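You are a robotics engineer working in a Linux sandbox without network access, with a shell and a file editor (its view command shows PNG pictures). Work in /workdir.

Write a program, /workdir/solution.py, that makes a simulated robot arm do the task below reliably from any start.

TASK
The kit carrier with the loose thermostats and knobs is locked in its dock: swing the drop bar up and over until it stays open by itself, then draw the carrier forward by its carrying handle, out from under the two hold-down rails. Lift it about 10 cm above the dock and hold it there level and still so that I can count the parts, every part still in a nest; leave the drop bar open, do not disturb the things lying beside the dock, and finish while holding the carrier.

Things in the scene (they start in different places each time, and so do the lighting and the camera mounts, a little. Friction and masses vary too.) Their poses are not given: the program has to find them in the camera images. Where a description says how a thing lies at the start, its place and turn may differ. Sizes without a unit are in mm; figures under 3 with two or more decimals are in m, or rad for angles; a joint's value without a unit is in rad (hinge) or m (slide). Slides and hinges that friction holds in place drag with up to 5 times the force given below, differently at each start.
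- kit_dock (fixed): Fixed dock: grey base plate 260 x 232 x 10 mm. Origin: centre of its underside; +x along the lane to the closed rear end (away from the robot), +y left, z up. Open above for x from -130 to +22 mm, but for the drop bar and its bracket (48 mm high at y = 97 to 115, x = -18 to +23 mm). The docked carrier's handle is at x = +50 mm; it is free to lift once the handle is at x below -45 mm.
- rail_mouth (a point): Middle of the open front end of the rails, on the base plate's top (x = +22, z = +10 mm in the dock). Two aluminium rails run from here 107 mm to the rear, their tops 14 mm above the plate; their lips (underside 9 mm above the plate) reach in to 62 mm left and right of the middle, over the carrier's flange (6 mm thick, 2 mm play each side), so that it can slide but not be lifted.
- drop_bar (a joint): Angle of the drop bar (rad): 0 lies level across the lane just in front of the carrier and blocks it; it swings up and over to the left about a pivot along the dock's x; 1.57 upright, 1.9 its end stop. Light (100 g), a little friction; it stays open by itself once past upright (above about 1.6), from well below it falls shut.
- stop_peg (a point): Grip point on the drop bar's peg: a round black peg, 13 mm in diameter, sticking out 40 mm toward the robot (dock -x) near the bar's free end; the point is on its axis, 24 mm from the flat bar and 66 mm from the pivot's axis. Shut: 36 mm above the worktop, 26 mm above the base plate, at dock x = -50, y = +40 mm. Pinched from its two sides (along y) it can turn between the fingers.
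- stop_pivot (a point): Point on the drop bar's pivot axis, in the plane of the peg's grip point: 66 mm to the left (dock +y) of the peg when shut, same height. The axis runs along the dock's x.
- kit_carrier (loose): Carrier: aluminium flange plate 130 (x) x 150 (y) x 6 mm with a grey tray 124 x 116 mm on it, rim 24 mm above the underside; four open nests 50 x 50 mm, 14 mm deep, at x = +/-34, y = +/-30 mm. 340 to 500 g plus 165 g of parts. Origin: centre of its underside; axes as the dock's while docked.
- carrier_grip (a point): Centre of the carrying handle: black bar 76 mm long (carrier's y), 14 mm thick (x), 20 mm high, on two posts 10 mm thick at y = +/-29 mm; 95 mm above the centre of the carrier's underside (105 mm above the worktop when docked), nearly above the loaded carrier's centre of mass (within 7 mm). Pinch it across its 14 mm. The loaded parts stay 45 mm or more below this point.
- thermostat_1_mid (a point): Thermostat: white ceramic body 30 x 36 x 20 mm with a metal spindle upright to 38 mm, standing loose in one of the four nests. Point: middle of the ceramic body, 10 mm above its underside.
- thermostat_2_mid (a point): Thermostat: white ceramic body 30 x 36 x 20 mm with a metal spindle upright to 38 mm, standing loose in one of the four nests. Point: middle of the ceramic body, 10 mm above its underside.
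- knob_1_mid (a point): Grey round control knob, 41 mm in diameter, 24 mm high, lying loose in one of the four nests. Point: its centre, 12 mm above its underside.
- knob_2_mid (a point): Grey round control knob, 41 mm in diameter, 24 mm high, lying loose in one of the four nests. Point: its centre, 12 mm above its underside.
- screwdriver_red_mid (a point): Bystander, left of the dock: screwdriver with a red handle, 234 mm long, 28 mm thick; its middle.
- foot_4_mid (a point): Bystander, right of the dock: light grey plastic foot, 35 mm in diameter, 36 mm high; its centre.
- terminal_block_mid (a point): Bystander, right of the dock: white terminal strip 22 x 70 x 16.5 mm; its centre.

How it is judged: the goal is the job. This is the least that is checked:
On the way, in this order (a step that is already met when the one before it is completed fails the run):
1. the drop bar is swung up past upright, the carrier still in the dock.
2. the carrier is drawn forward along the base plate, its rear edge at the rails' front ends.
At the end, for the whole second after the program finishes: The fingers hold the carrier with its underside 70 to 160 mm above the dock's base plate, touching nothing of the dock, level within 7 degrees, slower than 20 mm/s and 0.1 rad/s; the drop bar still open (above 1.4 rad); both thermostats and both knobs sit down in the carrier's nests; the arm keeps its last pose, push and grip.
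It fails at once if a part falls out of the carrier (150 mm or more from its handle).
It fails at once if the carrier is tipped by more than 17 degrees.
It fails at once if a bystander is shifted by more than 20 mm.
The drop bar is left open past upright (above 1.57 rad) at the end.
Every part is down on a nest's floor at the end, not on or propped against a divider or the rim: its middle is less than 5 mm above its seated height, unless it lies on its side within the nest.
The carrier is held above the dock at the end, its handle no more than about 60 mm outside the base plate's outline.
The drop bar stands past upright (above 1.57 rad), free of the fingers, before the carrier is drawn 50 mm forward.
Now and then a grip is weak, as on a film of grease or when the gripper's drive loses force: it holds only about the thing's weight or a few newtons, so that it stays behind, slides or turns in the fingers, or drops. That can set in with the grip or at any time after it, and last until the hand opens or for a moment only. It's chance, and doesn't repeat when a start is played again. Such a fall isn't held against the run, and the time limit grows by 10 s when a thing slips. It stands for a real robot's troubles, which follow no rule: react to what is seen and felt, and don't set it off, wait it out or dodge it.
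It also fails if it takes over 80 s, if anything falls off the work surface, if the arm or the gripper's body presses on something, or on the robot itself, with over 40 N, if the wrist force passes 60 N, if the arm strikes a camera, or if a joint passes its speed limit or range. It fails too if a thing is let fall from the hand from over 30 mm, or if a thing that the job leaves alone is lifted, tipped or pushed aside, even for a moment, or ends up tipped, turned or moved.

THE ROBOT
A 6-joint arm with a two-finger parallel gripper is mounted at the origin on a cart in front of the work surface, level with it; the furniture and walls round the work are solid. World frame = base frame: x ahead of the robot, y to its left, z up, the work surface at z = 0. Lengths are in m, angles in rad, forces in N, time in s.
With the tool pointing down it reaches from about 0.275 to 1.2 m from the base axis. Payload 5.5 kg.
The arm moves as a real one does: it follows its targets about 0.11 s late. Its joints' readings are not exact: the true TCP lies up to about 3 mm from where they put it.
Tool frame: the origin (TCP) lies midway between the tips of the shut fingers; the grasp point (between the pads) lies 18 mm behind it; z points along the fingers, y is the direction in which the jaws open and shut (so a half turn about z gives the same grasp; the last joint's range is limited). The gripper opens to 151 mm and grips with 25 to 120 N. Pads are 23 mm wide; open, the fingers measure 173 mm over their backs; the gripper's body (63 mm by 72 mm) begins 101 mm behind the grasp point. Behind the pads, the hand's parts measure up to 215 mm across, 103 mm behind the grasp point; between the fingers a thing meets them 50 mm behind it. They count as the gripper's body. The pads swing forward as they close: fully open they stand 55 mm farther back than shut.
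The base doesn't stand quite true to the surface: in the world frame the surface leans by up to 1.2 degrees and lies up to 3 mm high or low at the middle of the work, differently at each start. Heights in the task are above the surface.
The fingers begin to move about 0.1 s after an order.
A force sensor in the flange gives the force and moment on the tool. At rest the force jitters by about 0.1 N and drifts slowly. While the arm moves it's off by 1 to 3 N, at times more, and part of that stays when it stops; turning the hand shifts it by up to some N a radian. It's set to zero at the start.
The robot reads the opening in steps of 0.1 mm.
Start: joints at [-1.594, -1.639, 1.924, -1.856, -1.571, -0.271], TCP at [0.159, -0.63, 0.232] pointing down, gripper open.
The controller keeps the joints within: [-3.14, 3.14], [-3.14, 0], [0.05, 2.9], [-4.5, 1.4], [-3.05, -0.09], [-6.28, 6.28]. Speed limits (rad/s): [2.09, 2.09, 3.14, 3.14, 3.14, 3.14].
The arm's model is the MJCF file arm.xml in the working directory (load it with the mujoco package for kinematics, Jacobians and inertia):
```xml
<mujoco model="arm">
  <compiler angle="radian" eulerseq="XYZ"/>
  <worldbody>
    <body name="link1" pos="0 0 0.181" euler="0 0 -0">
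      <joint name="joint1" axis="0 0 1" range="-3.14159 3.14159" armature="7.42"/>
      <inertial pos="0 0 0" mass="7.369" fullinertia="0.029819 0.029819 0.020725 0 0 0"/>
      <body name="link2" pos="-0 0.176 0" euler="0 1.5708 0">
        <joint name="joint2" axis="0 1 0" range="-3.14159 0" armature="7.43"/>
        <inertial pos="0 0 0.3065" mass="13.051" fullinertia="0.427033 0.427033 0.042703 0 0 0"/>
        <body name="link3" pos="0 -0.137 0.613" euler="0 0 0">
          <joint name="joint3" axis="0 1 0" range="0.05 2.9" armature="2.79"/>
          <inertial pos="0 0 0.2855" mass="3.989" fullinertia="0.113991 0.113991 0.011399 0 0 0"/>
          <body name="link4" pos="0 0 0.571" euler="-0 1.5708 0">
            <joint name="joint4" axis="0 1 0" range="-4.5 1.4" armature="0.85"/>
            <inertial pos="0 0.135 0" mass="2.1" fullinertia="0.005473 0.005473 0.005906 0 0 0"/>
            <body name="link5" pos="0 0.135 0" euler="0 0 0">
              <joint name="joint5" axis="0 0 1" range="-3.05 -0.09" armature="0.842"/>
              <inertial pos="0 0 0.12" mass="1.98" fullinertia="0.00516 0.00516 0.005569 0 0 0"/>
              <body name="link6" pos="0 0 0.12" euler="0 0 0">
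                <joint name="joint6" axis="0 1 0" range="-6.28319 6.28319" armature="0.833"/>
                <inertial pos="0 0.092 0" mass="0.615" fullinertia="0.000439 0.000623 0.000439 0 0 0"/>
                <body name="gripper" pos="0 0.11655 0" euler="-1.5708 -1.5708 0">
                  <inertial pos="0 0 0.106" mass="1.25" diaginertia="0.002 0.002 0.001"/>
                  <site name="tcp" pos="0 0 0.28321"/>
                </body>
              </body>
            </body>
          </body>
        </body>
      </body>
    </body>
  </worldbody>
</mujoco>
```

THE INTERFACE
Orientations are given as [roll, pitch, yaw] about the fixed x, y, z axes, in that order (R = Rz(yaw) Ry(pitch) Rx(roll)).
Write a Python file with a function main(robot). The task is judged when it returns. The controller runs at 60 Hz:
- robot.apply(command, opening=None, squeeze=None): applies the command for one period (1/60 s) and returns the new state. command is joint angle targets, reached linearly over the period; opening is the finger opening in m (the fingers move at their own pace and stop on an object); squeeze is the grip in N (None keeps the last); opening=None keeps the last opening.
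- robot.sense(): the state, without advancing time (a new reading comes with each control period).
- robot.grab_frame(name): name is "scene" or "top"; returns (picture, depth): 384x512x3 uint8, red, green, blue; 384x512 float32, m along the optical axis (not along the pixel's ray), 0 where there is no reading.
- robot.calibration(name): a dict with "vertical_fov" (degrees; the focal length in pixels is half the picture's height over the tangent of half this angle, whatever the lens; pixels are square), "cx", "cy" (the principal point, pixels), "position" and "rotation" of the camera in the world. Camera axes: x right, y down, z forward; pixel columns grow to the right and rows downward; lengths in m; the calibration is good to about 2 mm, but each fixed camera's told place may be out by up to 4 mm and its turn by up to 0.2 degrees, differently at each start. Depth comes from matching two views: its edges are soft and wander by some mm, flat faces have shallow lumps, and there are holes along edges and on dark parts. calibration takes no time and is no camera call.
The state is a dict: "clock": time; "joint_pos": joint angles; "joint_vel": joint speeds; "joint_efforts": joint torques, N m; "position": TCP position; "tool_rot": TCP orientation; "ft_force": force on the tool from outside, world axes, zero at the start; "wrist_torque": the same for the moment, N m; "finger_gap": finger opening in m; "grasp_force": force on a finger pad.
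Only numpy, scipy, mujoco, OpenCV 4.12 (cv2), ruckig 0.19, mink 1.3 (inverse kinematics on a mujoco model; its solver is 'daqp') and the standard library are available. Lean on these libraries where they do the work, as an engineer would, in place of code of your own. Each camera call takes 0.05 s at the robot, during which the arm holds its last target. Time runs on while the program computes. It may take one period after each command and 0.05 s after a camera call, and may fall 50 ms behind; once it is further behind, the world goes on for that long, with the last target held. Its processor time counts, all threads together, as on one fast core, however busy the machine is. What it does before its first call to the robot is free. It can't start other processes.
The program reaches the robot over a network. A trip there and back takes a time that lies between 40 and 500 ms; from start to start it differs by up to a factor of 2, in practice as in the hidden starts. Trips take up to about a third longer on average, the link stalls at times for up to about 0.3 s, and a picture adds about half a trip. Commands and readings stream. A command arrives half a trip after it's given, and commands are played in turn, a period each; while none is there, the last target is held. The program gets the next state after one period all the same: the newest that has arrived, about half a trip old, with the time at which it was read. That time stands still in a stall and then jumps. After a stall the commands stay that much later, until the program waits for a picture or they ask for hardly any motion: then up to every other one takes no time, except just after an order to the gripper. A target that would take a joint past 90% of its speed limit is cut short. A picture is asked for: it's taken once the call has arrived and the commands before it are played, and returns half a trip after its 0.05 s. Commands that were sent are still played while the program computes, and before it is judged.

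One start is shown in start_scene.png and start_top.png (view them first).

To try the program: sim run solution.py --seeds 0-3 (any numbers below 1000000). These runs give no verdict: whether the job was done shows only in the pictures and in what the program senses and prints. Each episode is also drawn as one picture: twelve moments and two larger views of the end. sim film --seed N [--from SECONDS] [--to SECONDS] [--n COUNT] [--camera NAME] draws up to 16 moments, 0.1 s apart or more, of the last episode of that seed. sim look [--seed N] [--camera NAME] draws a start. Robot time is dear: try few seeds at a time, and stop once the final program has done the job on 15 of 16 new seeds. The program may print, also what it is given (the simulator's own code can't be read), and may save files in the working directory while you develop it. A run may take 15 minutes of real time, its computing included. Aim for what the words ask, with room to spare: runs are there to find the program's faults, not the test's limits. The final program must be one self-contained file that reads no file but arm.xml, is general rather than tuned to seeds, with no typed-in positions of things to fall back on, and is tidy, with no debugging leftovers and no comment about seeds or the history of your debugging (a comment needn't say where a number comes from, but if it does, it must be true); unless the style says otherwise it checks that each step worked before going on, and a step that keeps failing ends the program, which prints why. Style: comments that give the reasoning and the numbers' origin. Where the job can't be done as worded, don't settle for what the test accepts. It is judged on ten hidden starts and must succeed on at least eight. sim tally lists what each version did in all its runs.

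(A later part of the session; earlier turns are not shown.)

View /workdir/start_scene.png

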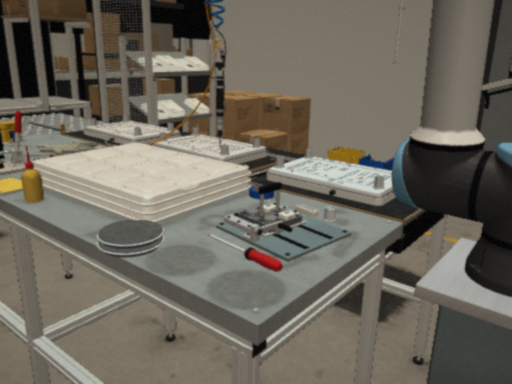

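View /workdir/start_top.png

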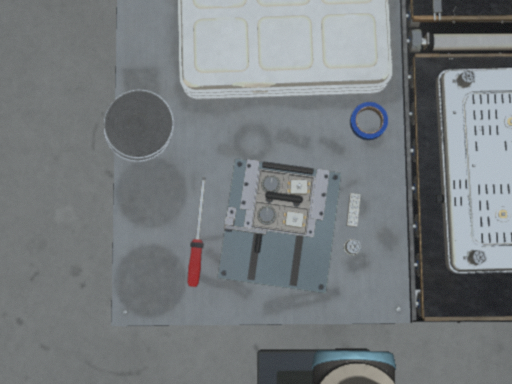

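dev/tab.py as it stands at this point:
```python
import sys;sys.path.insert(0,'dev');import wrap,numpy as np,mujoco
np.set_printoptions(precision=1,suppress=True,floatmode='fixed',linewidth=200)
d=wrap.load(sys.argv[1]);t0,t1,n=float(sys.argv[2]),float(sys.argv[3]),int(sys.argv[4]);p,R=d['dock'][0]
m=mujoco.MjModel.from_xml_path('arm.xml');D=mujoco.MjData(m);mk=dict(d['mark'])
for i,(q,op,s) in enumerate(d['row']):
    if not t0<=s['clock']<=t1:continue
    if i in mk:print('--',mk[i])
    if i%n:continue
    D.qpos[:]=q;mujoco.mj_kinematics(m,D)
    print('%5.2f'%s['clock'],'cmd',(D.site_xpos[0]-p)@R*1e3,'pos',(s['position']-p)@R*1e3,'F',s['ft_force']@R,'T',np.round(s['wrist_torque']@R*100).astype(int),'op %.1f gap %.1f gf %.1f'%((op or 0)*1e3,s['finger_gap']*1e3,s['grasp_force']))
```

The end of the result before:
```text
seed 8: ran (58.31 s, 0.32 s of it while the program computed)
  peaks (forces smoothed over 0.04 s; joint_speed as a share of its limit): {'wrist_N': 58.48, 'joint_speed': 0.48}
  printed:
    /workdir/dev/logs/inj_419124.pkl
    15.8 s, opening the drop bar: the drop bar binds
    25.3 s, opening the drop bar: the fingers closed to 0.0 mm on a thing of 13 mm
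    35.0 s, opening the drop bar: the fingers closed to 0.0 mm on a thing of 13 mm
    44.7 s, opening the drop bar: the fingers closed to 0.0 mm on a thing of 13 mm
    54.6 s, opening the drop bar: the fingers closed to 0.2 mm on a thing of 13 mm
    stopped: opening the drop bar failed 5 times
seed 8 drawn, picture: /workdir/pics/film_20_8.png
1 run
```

```bash
cd /workdir; python dev/tab.py dev/logs/inj_419124.pkl 5 27 9
```

View /workdir/pics/film_20_8.png

```text
 5.08 cmd [-53.0  40.0  55.0] pos [-53.0  40.0  83.0] F [ 8.6  0.3 -0.1] T [ 0 -5 -9] op 45.0 gap 45.0 gf 0.0
 5.22 cmd [-53.0  40.0  40.0] pos [-53.0  40.0  68.0] F [9.3 0.3 0.7] T [ 0 -4 -8] op 45.0 gap 45.0 gf 0.0
 5.37 cmd [-53.0  40.0  26.5] pos [-53.0  40.0  53.8] F [ 8.2  0.4 -0.5] T [ -1  -5 -11] op 45.0 gap 45.0 gf 0.0
 5.53 cmd [-53.0  40.0  18.7] pos [-53.0  40.0  38.0] F [ 8.9 -0.2 -0.6] T [  0  -6 -10] op 45.0 gap 45.0 gf 0.0
 5.66 cmd [-53.0  40.0  17.0] pos [-53.1  40.0  26.5] F [ 8.5 -0.3 -0.3] T [ 1 -3 -9] op 45.0 gap 45.0 gf 0.0
 5.83 cmd [-53.0  40.0  17.0] pos [-53.2  40.0  18.5] F [ 9.2  0.1 -0.2] T [-1 -3 -8] op 45.0 gap 45.0 gf 0.0
 5.97 cmd [-53.0  40.0  17.0] pos [-53.1  40.0  17.0] F [ 8.7 -0.3  0.5] T [ 0 -4 -8] op 45.0 gap 45.0 gf 0.0
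 6.12 cmd [-53.0  40.0  17.0] pos [-53.0  40.0  17.0] F [ 8.9 -0.3  0.5] T [ 0 -4 -8] op 45.0 gap 45.0 gf 0.0
-- pinch
 6.27 cmd [-53.0  40.0  17.0] pos [-53.0  40.0  17.0] F [ 8.4 -0.4  0.6] T [ 0 -3 -8] op 31.0 gap 45.0 gf 0.0
 6.42 cmd [-53.0  40.0  17.0] pos [-53.0  40.0  17.0] F [ 8.8 -0.3  0.4] T [-1 -4 -8] op 31.0 gap 41.2 gf 0.0
 6.57 cmd [-53.0  40.0  17.0] pos [-53.0  40.0  17.0] F [ 8.8 -0.6  0.5] T [ 0 -3 -7] op 31.0 gap 31.0 gf 0.0
 6.70 cmd [-53.0  40.0  17.0] pos [-53.0  40.0  17.0] F [ 8.7 -0.5  0.3] T [ 0 -4 -7] op 26.0 gap 31.0 gf 0.0
 6.87 cmd [-53.0  40.0  17.0] pos [-53.0  40.0  17.0] F [ 8.8 -0.4  0.4] T [ 0 -4 -9] op 26.0 gap 28.4 gf 0.0
 7.03 cmd [-53.0  40.0  17.0] pos [-53.0  40.0  17.0] F [ 8.8 -0.5  0.5] T [ 0 -4 -9] op 21.0 gap 26.0 gf 0.0
 7.17 cmd [-53.0  40.0  17.0] pos [-53.0  40.0  17.0] F [ 8.7 -0.3  0.5] T [ 0 -4 -8] op 21.0 gap 26.0 gf 0.0
 7.33 cmd [-53.0  40.0  17.0] pos [-53.0  40.0  17.0] F [ 8.7 -0.5  0.6] T [ 0 -3 -8] op 21.0 gap 21.1 gf 0.0
 7.47 cmd [-53.0  40.0  17.0] pos [-53.0  40.0  17.0] F [ 8.8 -0.3  0.4] T [ 0 -4 -8] op 16.0 gap 21.0 gf 0.0
 7.62 cmd [-53.0  40.0  17.0] pos [-53.0  40.0  17.0] F [ 8.6 -0.5  0.6] T [ 0 -4 -7] op 16.0 gap 21.0 gf 0.0
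 7.77 cmd [-53.0  40.0  17.0] pos [-53.0  40.0  17.0] F [ 8.7 -0.4  0.7] T [-1 -4 -8] op 16.0 gap 16.0 gf 0.0
 7.90 cmd [-53.0  40.0  17.0] pos [-53.0  40.0  17.0] F [ 8.6 -0.5  0.3] T [-1 -3 -8] op 0.0 gap 16.0 gf 0.0
 8.05 cmd [-53.0  40.0  17.0] pos [-53.0  40.0  17.0] F [ 8.7 -0.5  0.8] T [ 0 -4 -8] op 0.0 gap 16.0 gf 0.0
 8.22 cmd [-53.0  40.0  17.0] pos [-52.9  40.8  17.2] F [5.8 9.6 8.9] T [396 123 -22] op 0.0 gap 11.3 gf 25.9
 8.37 cmd [-53.0  40.0  17.0] pos [-52.9  40.8  17.2] F [5.8 9.6 8.4] T [389 116 -22] op 0.0 gap 11.3 gf 25.8
 8.48 cmd [-53.0  40.5  17.0] pos [-52.9  40.8  17.2] F [5.9 9.5 8.7] T [389 116 -23] op 0.0 gap 11.3 gf 25.8
 8.63 cmd [-53.0  41.2  17.0] pos [-52.9  40.8  17.2] F [6.0 9.7 8.8] T [387 119 -22] op 0.0 gap 11.3 gf 25.8
 8.81 cmd [-53.0  41.2  17.0] pos [-52.9  41.1  17.2] F [5.5 4.4 8.5] T [178 141 -22] op 0.0 gap 11.3 gf 25.8
 8.97 cmd [-53.0  41.2  17.0] pos [-52.9  41.3  17.2] F [5.0 1.1 8.3] T [ 35 155 -23] op 0.0 gap 11.3 gf 25.8
 9.10 cmd [-53.0  41.2  17.0] pos [-52.9  41.3  17.2] F [5.0 0.6 8.0] T [ 33 156 -22] op 0.0 gap 11.3 gf 25.8
 9.26 cmd [-53.0  41.2  17.0] pos [-52.9  41.3  17.2] F [5.0 1.1 8.2] T [ 34 157 -22] op 0.0 gap 11.3 gf 25.8
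-- swing
 9.40 cmd [-53.0  41.2  17.3] pos [-52.9  41.3  17.2] F [5.1 0.8 8.2] T [ 34 156 -22] op 0.0 gap 11.3 gf 25.8
 9.55 cmd [-53.0  41.3  19.9] pos [-52.9  41.3  17.2] F [5.0 1.1 8.1] T [ 34 157 -22] op 0.0 gap 11.3 gf 25.8
 9.72 cmd [-53.0  41.6  24.6] pos [-53.1  41.3  17.5] F [10.0  0.3 -2.1] T [ 15 -42 -25] op 0.0 gap 11.3 gf 24.8
 9.85 cmd [-53.0  42.3  29.5] pos [-53.1  41.3  19.6] F [11.4 -0.7 -5.4] T [ -55 -106  -25] op 0.0 gap 11.3 gf 24.8
10.02 cmd [-53.0  43.2  34.3] pos [-53.1  41.6  24.6] F [10.9 -0.8 -6.2] T [ -71 -103  -23] op 0.0 gap 11.2 gf 24.9
10.17 cmd [-53.0  44.4  39.0] pos [-53.1  42.2  29.4] F [10.7 -1.2 -5.7] T [-86 -96 -24] op 25.0 gap 11.2 gf 25.0
10.32 cmd [-53.0  46.0  43.7] pos [-53.1  43.1  34.2] F [11.8 -1.9 -6.3] T [-99 -97 -24] op 25.0 gap 11.2 gf 24.9
10.47 cmd [-53.0  47.8  48.2] pos [-53.0  44.5  39.1] F [ 9.0  0.4 -0.7] T [-1 -5 -9] op 25.0 gap 24.9 gf 0.0
10.62 cmd [-53.0  49.9  52.6] pos [-53.0  46.1  44.0] F [9.2 0.3 0.3] T [  0  -3 -10] op 0.0 gap 25.0 gf 0.0
10.77 cmd [-53.0  52.2  56.9] pos [-53.0  47.8  48.3] F [ 9.2 -0.1 -0.9] T [-1 -5 -9] op 0.0 gap 24.4 gf 0.0
10.91 cmd [-53.0  53.4  59.1] pos [-52.8  46.3  52.9] F [ -0.2 -41.4   8.2] T [-1656   345   -31] op 0.0 gap 10.2 gf 27.9
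11.02 cmd [-53.0  52.8  59.1] pos [-52.8  47.6  56.1] F [ -1.8 -44.2  12.5] T [-1825   432   -33] op 0.0 gap 10.2 gf 28.2
11.02 cmd [-53.0  52.1  59.1] pos [-52.8  47.6  56.1] F [ -1.8 -44.2  12.5] T [-1825   432   -33] op 0.0 gap 10.2 gf 28.2
11.37 cmd [-53.0  51.5  59.1] pos [-52.7  49.0  59.9] F [ -3.8 -45.8  14.7] T [-1883   501   -35] op 0.0 gap 10.2 gf 28.4
11.51 cmd [-53.0  50.9  59.1] pos [-52.7  48.8  59.9] F [ -3.6 -42.7  14.6] T [-1765   479   -34] op 0.0 gap 10.2 gf 28.2
11.63 cmd [-53.0  50.2  59.1] pos [-52.7  48.6  59.9] F [ -2.9 -39.5  14.4] T [-1614   462   -34] op 0.0 gap 10.2 gf 28.2
11.82 cmd [-53.0  49.7  59.1] pos [-52.7  48.3  59.9] F [ -1.7 -34.4  13.2] T [-1394   410   -34] op 0.0 gap 10.2 gf 27.9
11.95 cmd [-53.0  49.2  59.1] pos [-52.7  48.0  59.8] F [ -0.5 -30.7  12.0] T [-1238   363   -33] op 0.0 gap 10.2 gf 27.7
12.12 cmd [-53.0  48.8  59.1] pos [-52.7  47.8  59.7] F [  0.7 -25.7  10.6] T [-1051   309   -32] op 0.0 gap 10.2 gf 27.5
12.23 cmd [-53.0  48.4  59.1] pos [-52.7  47.6  59.7] F [  1.7 -23.0   9.4] T [-931  274  -31] op 0.0 gap 10.2 gf 27.4
12.42 cmd [-53.0  49.5  61.4] pos [-52.7  47.3  59.6] F [  3.3 -17.9   8.0] T [-707  210  -31] op 0.0 gap 10.2 gf 27.2
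12.57 cmd [-53.0  52.2  65.2] pos [-52.8  47.2  59.7] F [  6.6 -14.3   3.1] T [-562   85  -31] op 0.0 gap 10.2 gf 26.8
12.72 cmd [-53.0  55.1  68.9] pos [-52.8  48.7  62.8] F [  5.9 -19.4   3.4] T [-777  129  -27] op 0.0 gap 10.2 gf 26.7
12.87 cmd [-53.0  58.1  72.4] pos [-52.8  50.7  66.4] F [  2.6 -24.5   7.4] T [-983  240  -27] op 0.0 gap 10.2 gf 26.8
13.03 cmd [-53.0  58.6  73.1] pos [-52.8  52.9  70.0] F [  0.2 -30.1  12.2] T [-1203   370   -29] op 0.0 gap 10.2 gf 26.9
13.17 cmd [-53.0  58.2  73.1] pos [-52.7  55.1  73.2] F [ -4.3 -33.0  18.2] T [-1357   525   -32] op 0.0 gap 10.2 gf 26.7
13.32 cmd [-53.0  57.8  73.1] pos [-52.6  55.4  73.9] F [ -2.9 -31.7  16.7] T [-1299   473   -31] op 0.0 gap 10.2 gf 26.5
13.47 cmd [-53.0  57.4  73.1] pos [-52.6  55.3  73.9] F [ -2.3 -29.6  16.4] T [-1191   446   -30] op 0.0 gap 10.2 gf 26.4
13.62 cmd [-53.0  57.0  73.1] pos [-52.6  55.1  73.9] F [ -1.8 -26.7  16.8] T [-1084   435   -31] op 0.0 gap 10.2 gf 26.3
13.77 cmd [-53.0  56.7  73.1] pos [-52.6  55.0  73.9] F [ -1.0 -23.8  15.4] T [-985  395  -31] op 0.0 gap 10.2 gf 26.1
13.93 cmd [-53.0  56.3  73.1] pos [-52.6  54.8  73.8] F [ -0.0 -21.3  13.9] T [-889  354  -30] op 0.0 gap 10.2 gf 26.0
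14.07 cmd [-53.0  57.2  74.2] pos [-52.6  54.6  73.8] F [  0.9 -19.2  12.5] T [-805  317  -29] op 0.0 gap 10.2 gf 25.8
14.22 cmd [-53.0  60.6  77.2] pos [-52.7  54.5  73.7] F [  2.2 -17.9  10.7] T [-739  274  -30] op 0.0 gap 10.2 gf 25.6
14.38 cmd [-53.0  64.1  80.1] pos [-52.7  56.1  75.6] F [  1.8 -22.9  11.2] T [-944  306  -28] op 0.0 gap 10.2 gf 25.2
14.53 cmd [-53.0  64.3  80.4] pos [-52.7  58.7  78.6] F [ -3.2 -29.1  18.8] T [-1196   491   -29] op 0.0 gap 10.2 gf 25.7
14.66 cmd [-53.0  63.9  80.4] pos [-52.6  60.9  81.0] F [ -7.5 -32.5  25.3] T [-1340   653   -33] op 0.0 gap 10.2 gf 26.1
14.75 cmd [-53.0  63.5  80.4] pos [-52.5  61.2  81.4] F [ -6.7 -32.5  24.5] T [-1317   622   -32] op 0.0 gap 10.2 gf 26.0
14.96 cmd [-53.0  63.1  80.4] pos [-52.5  61.1  81.5] F [ -6.0 -30.5  23.6] T [-1228   588   -30] op 0.0 gap 10.2 gf 25.8
15.12 cmd [-53.0  62.8  80.4] pos [-52.5  60.8  81.4] F [ -5.4 -26.9  22.8] T [-1084   555   -30] op 0.0 gap 10.2 gf 25.6
15.27 cmd [-53.0  62.4  80.4] pos [-52.5  60.7  81.4] F [ -3.9 -24.3  21.3] T [-996  508  -28] op 0.0 gap 10.2 gf 25.3
15.42 cmd [-53.0  62.1  80.4] pos [-52.5  60.5  81.3] F [ -2.6 -22.6  19.6] T [-913  464  -29] op 0.0 gap 10.1 gf 25.2
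15.56 cmd [-53.0  61.8  80.4] pos [-52.6  60.3  81.3] F [ -1.6 -20.8  18.3] T [-844  426  -29] op 0.0 gap 10.1 gf 25.2
15.71 cmd [-53.0  61.5  80.4] pos [-52.6  60.2  81.2] F [ -1.0 -19.4  16.9] T [-782  391  -28] op 0.0 gap 10.1 gf 25.2
-- let_go
15.88 cmd [-53.0  61.4  80.4] pos [-52.6  60.0  81.1] F [  0.3 -17.2  15.3] T [-700  347  -27] op 45.0 gap 10.1 gf 25.1
16.02 cmd [-53.0  61.4  80.4] pos [-52.6  59.9  81.1] F [  1.4 -15.9  14.1] T [-652  319  -27] op 45.0 gap 10.0 gf 25.1
16.17 cmd [-53.0  61.4  80.4] pos [-52.9  61.3  80.5] F [ 8.7 -0.1 -0.5] T [ 2 -3 -8] op 45.0 gap 27.1 gf 0.0
16.31 cmd [-53.0  61.4  80.4] pos [-53.0  61.4  80.4] F [ 8.4 -0.2 -0.4] T [-1 -5 -7] op 45.0 gap 44.9 gf 0.0
16.47 cmd [-53.0  61.4  83.1] pos [-53.0  61.4  80.4] F [ 8.5 -0.4 -0.3] T [ 0 -4 -8] op 45.0 gap 45.0 gf 0.0
16.60 cmd [-53.0  61.4  95.0] pos [-53.0  61.4  80.5] F [ 8.6 -0.2 -0.5] T [-2 -5 -9] op 45.0 gap 45.0 gf 0.0
16.77 cmd [-53.0  61.4 115.4] pos [-53.2  61.4  85.0] F [ 8.5  1.1 -1.1] T [-2 -6 -9] op 45.0 gap 45.0 gf 0.0
16.91 cmd [-53.0  61.4 137.9] pos [-53.2  61.4  96.7] F [ 8.7  0.2 -1.3] T [-1 -6 -9] op 45.0 gap 45.0 gf 0.0
17.07 cmd [-53.0  61.4 157.5] pos [-53.0  61.4 119.6] F [9.5 0.7 0.1] T [ -1  -6 -10] op 45.0 gap 45.0 gf 0.0
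17.23 cmd [-53.0  61.4 168.0] pos [-52.9  61.4 141.9] F [8.5 0.3 0.5] T [-1 -5 -9] op 45.0 gap 45.0 gf 0.0
17.36 cmd [-53.0  61.4 170.0] pos [-52.8  61.4 158.3] F [9.5 0.5 0.2] T [ 0 -6 -9] op 45.0 gap 45.0 gf 0.0
-- open_bar
17.50 cmd [-53.0  59.7 170.0] pos [-52.7  61.4 167.8] F [ 8.3 -0.3  0.4] T [-1 -5 -9] op 45.0 gap 45.0 gf 0.0
17.60 cmd [-52.9  48.2 170.0] pos [-52.8  61.4 169.8] F [ 8.3  0.5 -0.2] T [-1 -4 -9] op 45.0 gap 45.0 gf 0.0
17.82 cmd [-53.0  41.3 170.0] pos [-53.0  59.2 170.0] F [ 8.5  0.0 -0.5] T [-6 -5 -9] op 45.0 gap 45.0 gf 0.0
17.96 cmd [-53.0  41.2 170.0] pos [-52.9  55.5 170.0] F [8.9 1.1 0.4] T [13 -3 -9] op 45.0 gap 45.0 gf 0.0
18.11 cmd [-53.0  41.2 170.0] pos [-52.9  44.9 170.0] F [ 8.8 -0.6  0.6] T [-15  -5  -8] op 45.0 gap 45.0 gf 0.0
18.27 cmd [-53.0  41.2 170.0] pos [-53.0  41.3 170.0] F [ 9.4  0.4 -0.4] T [ -4  -6 -10] op 45.0 gap 45.0 gf 0.0
18.42 cmd [-53.0  41.2 169.9] pos [-53.0  41.2 170.0] F [ 9.5  0.6 -0.5] T [-1 -4 -9] op 45.0 gap 45.0 gf 0.0
18.57 cmd [-53.0  41.2 167.0] pos [-53.0  41.2 170.0] F [ 9.4  0.7 -0.6] T [  0  -6 -10] op 45.0 gap 45.0 gf 0.0
18.72 cmd [-53.0  41.2 157.6] pos [-52.9  41.2 169.5] F [ 9.4  0.5 -0.2] T [ -2  -5 -10] op 45.0 gap 45.0 gf 0.0
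18.88 cmd [-53.0  41.2 143.3] pos [-52.8  41.2 164.6] F [8.7 0.8 1.0] T [  1  -4 -10] op 45.0 gap 45.0 gf 0.0
19.02 cmd [-53.0  41.2 128.3] pos [-52.8  41.2 153.5] F [ 8.7 -0.7  0.4] T [-1 -5 -8] op 45.0 gap 45.0 gf 0.0
19.16 cmd [-53.0  41.2 113.3] pos [-52.9  41.2 141.1] F [8.6 0.1 0.6] T [ 0 -4 -9] op 45.0 gap 45.0 gf 0.0
19.32 cmd [-53.0  41.2  98.3] pos [-53.0  41.2 125.5] F [9.4 0.3 0.4] T [  0  -3 -10] op 45.0 gap 45.0 gf 0.0
19.46 cmd [-53.0  41.2  83.3] pos [-53.0  41.2 111.3] F [8.2 0.9 0.4] T [ -1  -4 -10] op 45.0 gap 45.0 gf 0.0
19.62 cmd [-53.0  41.2  68.3] pos [-53.0  41.2  95.5] F [7.8 2.4 0.4] T [ -1  -4 -10] op 45.0 gap 45.0 gf 0.0
19.77 cmd [-53.0  41.2  53.3] pos [-53.0  41.2  80.5] F [8.8 0.4 0.4] T [  7  -8 -10] op 45.0 gap 45.0 gf 0.0
19.93 cmd [-53.0  41.2  38.3] pos [-52.9  41.3  64.7] F [9.3 1.1 1.0] T [ 24  -3 -10] op 45.0 gap 45.0 gf 0.3
20.07 cmd [-53.0  41.2  25.3] pos [-52.9  41.3  50.5] F [8.6 1.8 1.6] T [ 24  -2 -10] op 45.0 gap 45.0 gf 0.3
20.22 cmd [-53.0  41.2  18.3] pos [-53.0  41.2  35.7] F [ 9.2  0.7 -0.1] T [-1 -4 -9] op 45.0 gap 45.0 gf 0.0
20.36 cmd [-53.0  41.2  17.0] pos [-53.1  41.2  24.3] F [ 8.8 -0.6 -0.4] T [ 0 -4 -8] op 45.0 gap 45.0 gf 0.0
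20.50 cmd [-53.0  41.2  17.0] pos [-53.2  41.2  18.3] F [ 8.1  0.1 -0.1] T [ 0 -4 -9] op 45.0 gap 45.0 gf 0.0
20.52 cmd [-53.0  41.2  17.0] pos [-53.2  41.2  17.8] F [ 8.2 -0.1 -0.4] T [ 0 -3 -7] op 45.0 gap 45.0 gf 0.0
20.82 cmd [-53.0  41.2  17.0] pos [-53.0  41.2  17.0] F [8.5 0.5 0.0] T [-1 -4 -9] op 45.0 gap 45.0 gf 0.0
20.97 cmd [-53.0  41.2  17.0] pos [-53.0  41.2  17.0] F [8.4 0.6 0.1] T [-1 -4 -9] op 45.0 gap 45.0 gf 0.0
-- pinch
21.08 cmd [-53.0  41.2  17.0] pos [-53.0  41.2  17.0] F [8.5 0.6 0.1] T [ 0 -4 -9] op 31.0 gap 45.0 gf 0.0
21.27 cmd [-53.0  41.2  17.0] pos [-53.0  41.2  17.0] F [ 8.4  0.3 -0.1] T [-1 -3 -9] op 31.0 gap 45.0 gf 0.0
21.40 cmd [-53.0  41.2  17.0] pos [-53.0  41.3  17.0] F [8.5 1.6 0.1] T [ 37  -3 -10] op 31.0 gap 31.2 gf 0.0
21.56 cmd [-53.0  41.2  17.0] pos [-53.0  41.3  17.0] F [8.6 1.6 0.0] T [ 37  -5 -11] op 26.0 gap 31.0 gf 0.0
21.71 cmd [-53.0  41.2  17.0] pos [-53.0  41.3  17.0] F [ 8.3  1.5 -0.0] T [ 37  -5 -10] op 26.0 gap 31.0 gf 0.0
21.87 cmd [-53.0  41.2  17.0] pos [-53.0  41.3  17.0] F [ 8.4  1.7 -0.1] T [ 40  -3 -10] op 26.0 gap 26.0 gf 0.0
22.02 cmd [-53.0  41.2  17.0] pos [-53.0  41.3  17.0] F [8.6 1.5 0.1] T [ 41  -4 -10] op 21.0 gap 26.0 gf 0.0
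22.17 cmd [-53.0  41.2  17.0] pos [-53.0  41.3  17.0] F [8.4 1.4 0.1] T [ 41  -4 -10] op 21.0 gap 26.0 gf 0.0
22.32 cmd [-53.0  41.2  17.0] pos [-53.0  41.3  17.0] F [ 8.2  1.8 -0.1] T [ 46  -4 -10] op 21.0 gap 21.0 gf 0.0
22.47 cmd [-53.0  41.2  17.0] pos [-53.0  41.3  17.0] F [ 8.5  1.8 -0.1] T [ 46  -4 -11] op 16.0 gap 21.0 gf 0.0
22.62 cmd [-53.0  41.2  17.0] pos [-53.0  41.4  17.0] F [8.2 3.3 0.1] T [ 78  -3 -11] op 16.0 gap 19.5 gf 0.0
22.77 cmd [-53.0  41.2  17.0] pos [-53.1  41.4  17.0] F [ 8.4  2.2 -0.2] T [ 54  -4 -10] op 0.0 gap 16.0 gf 0.0
22.92 cmd [-53.0  41.2  17.0] pos [-53.1  41.4  17.0] F [ 8.0  1.9 -0.2] T [ 54  -3 -10] op 0.0 gap 16.0 gf 0.0
23.07 cmd [-53.0  41.2  17.0] pos [-53.2  42.4  16.7] F [ 20.5  36.7 -18.4] T [1240 -421  -27] op 0.0 gap 8.8 gf 20.2
23.23 cmd [-53.0  41.2  17.0] pos [-53.5  45.3  16.1] F [ 27.9  49.5 -25.1] T [1712 -665  -34] op 0.0 gap 1.5 gf 27.7
23.35 cmd [-53.0  41.5  17.0] pos [-53.5  45.3  16.0] F [ 27.9  49.6 -25.2] T [1700 -661  -33] op 0.0 gap 1.3 gf 27.5
23.52 cmd [-53.0  43.6  17.0] pos [-53.4  45.3  16.0] F [ 28.1  49.1 -25.1] T [1696 -660  -32] op 0.0 gap 1.3 gf 27.5
23.68 cmd [-53.0  46.4  17.0] pos [-53.5  45.7  16.0] F [ 27.4  45.9 -25.2] T [1585 -650  -32] op 0.0 gap 1.0 gf 26.3
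23.81 cmd [-53.0  47.4  17.0] pos [-53.4  46.7  16.2] F [ 22.3  30.1 -18.3] T [1035 -467  -23] op 0.0 gap 0.5 gf 17.6
23.98 cmd [-53.0  47.4  17.0] pos [-53.3  47.8  16.6] F [13.8 10.6 -8.1] T [ 372 -182  -13] op 0.0 gap 0.1 gf 6.8
24.12 cmd [-53.0  47.4  17.0] pos [-53.2  48.0  16.7] F [12.4  6.9 -6.6] T [ 255 -125  -12] op 0.0 gap 0.1 gf 4.9
24.26 cmd [-53.0  47.4  17.0] pos [-53.2  48.0  16.7] F [12.4  7.1 -6.5] T [ 255 -123  -11] op 0.0 gap 0.1 gf 4.9
24.41 cmd [-53.0  47.4  17.0] pos [-53.2  48.0  16.7] F [12.2  6.8 -6.6] T [ 256 -123  -12] op 0.0 gap 0.1 gf 4.9
24.53 cmd [-53.0  47.7  17.0] pos [-53.2  48.0  16.7] F [12.2  7.2 -6.5] T [ 256 -123  -11] op 0.0 gap 0.1 gf 4.9
24.71 cmd [-53.0  48.2  17.0] pos [-53.2  48.0  16.7] F [12.4  6.5 -6.3] T [ 247 -120  -12] op 0.0 gap 0.1 gf 4.8
24.88 cmd [-53.0  48.2  17.0] pos [-53.2  48.3  16.8] F [10.8  2.5 -3.9] T [104 -62  -9] op 0.0 gap 0.0 gf 2.4
25.02 cmd [-53.0  48.2  17.0] pos [-53.2  48.4  16.8] F [10.6  2.1 -3.5] T [ 72 -47  -9] op 0.0 gap 0.0 gf 1.9
25.17 cmd [-53.0  48.2  17.0] pos [-53.2  48.4  16.8] F [10.4  1.8 -3.6] T [ 72 -45  -9] op 0.0 gap 0.0 gf 1.9
-- let_go
25.32 cmd [-53.0  48.2  17.0] pos [-53.2  48.4  16.8] F [10.4  1.8 -3.5] T [ 72 -46 -10] op 45.0 gap 0.0 gf 1.9
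25.47 cmd [-53.0  48.2  17.0] pos [-53.2  48.4  16.8] F [10.4  1.8 -3.5] T [ 72 -46 -10] op 45.0 gap 0.0 gf 1.9
25.62 cmd [-53.0  48.2  17.0] pos [-53.1  48.2  16.9] F [ 9.4 -0.2 -0.2] T [-2 -6 -9] op 45.0 gap 6.3 gf 0.0
25.77 cmd [-53.0  48.2  17.0] pos [-53.0  48.2  17.0] F [ 9.3 -0.4 -0.4] T [-1 -4 -9] op 45.0 gap 29.0 gf 0.0
25.88 cmd [-53.0  48.2  17.0] pos [-53.0  48.2  17.0] F [ 9.0 -0.5 -0.3] T [-1 -5 -9] op 45.0 gap 44.8 gf 0.0
26.06 cmd [-53.0  48.2  18.5] pos [-53.0  48.2  17.0] F [ 9.1 -0.3  0.1] T [-1 -4 -9] op 45.0 gap 45.0 gf 0.0
26.06 cmd [-53.0  48.2  28.1] pos [-53.0  48.2  17.0] F [ 9.1 -0.3  0.1] T [-1 -4 -9] op 45.0 gap 45.0 gf 0.0
26.36 cmd [-53.0  48.2  47.1] pos [-53.0  48.2  17.3] F [ 9.6 -0.2  0.0] T [  0  -5 -10] op 45.0 gap 45.0 gf 0.0
26.51 cmd [-53.0  48.2  69.5] pos [-53.2  48.2  19.6] F [ 9.8  0.6 -1.0] T [ 0 -5 -9] op 45.0 gap 45.0 gf 0.0
26.67 cmd [-53.0  48.2  92.0] pos [-53.3  48.2  31.4] F [ 8.6  1.3 -1.1] T [-1 -5 -9] op 45.0 gap 45.0 gf 0.0
26.82 cmd [-53.0  48.2 114.5] pos [-53.1  48.2  51.3] F [ 9.3  1.1 -0.7] T [-1 -6 -9] op 45.0 gap 45.0 gf 0.0
26.97 cmd [-53.0  48.2 137.0] pos [-52.9  48.1  73.8] F [ 8.5  0.0 -1.0] T [ 0 -5 -9] op 45.0 gap 45.0 gf 0.0
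```

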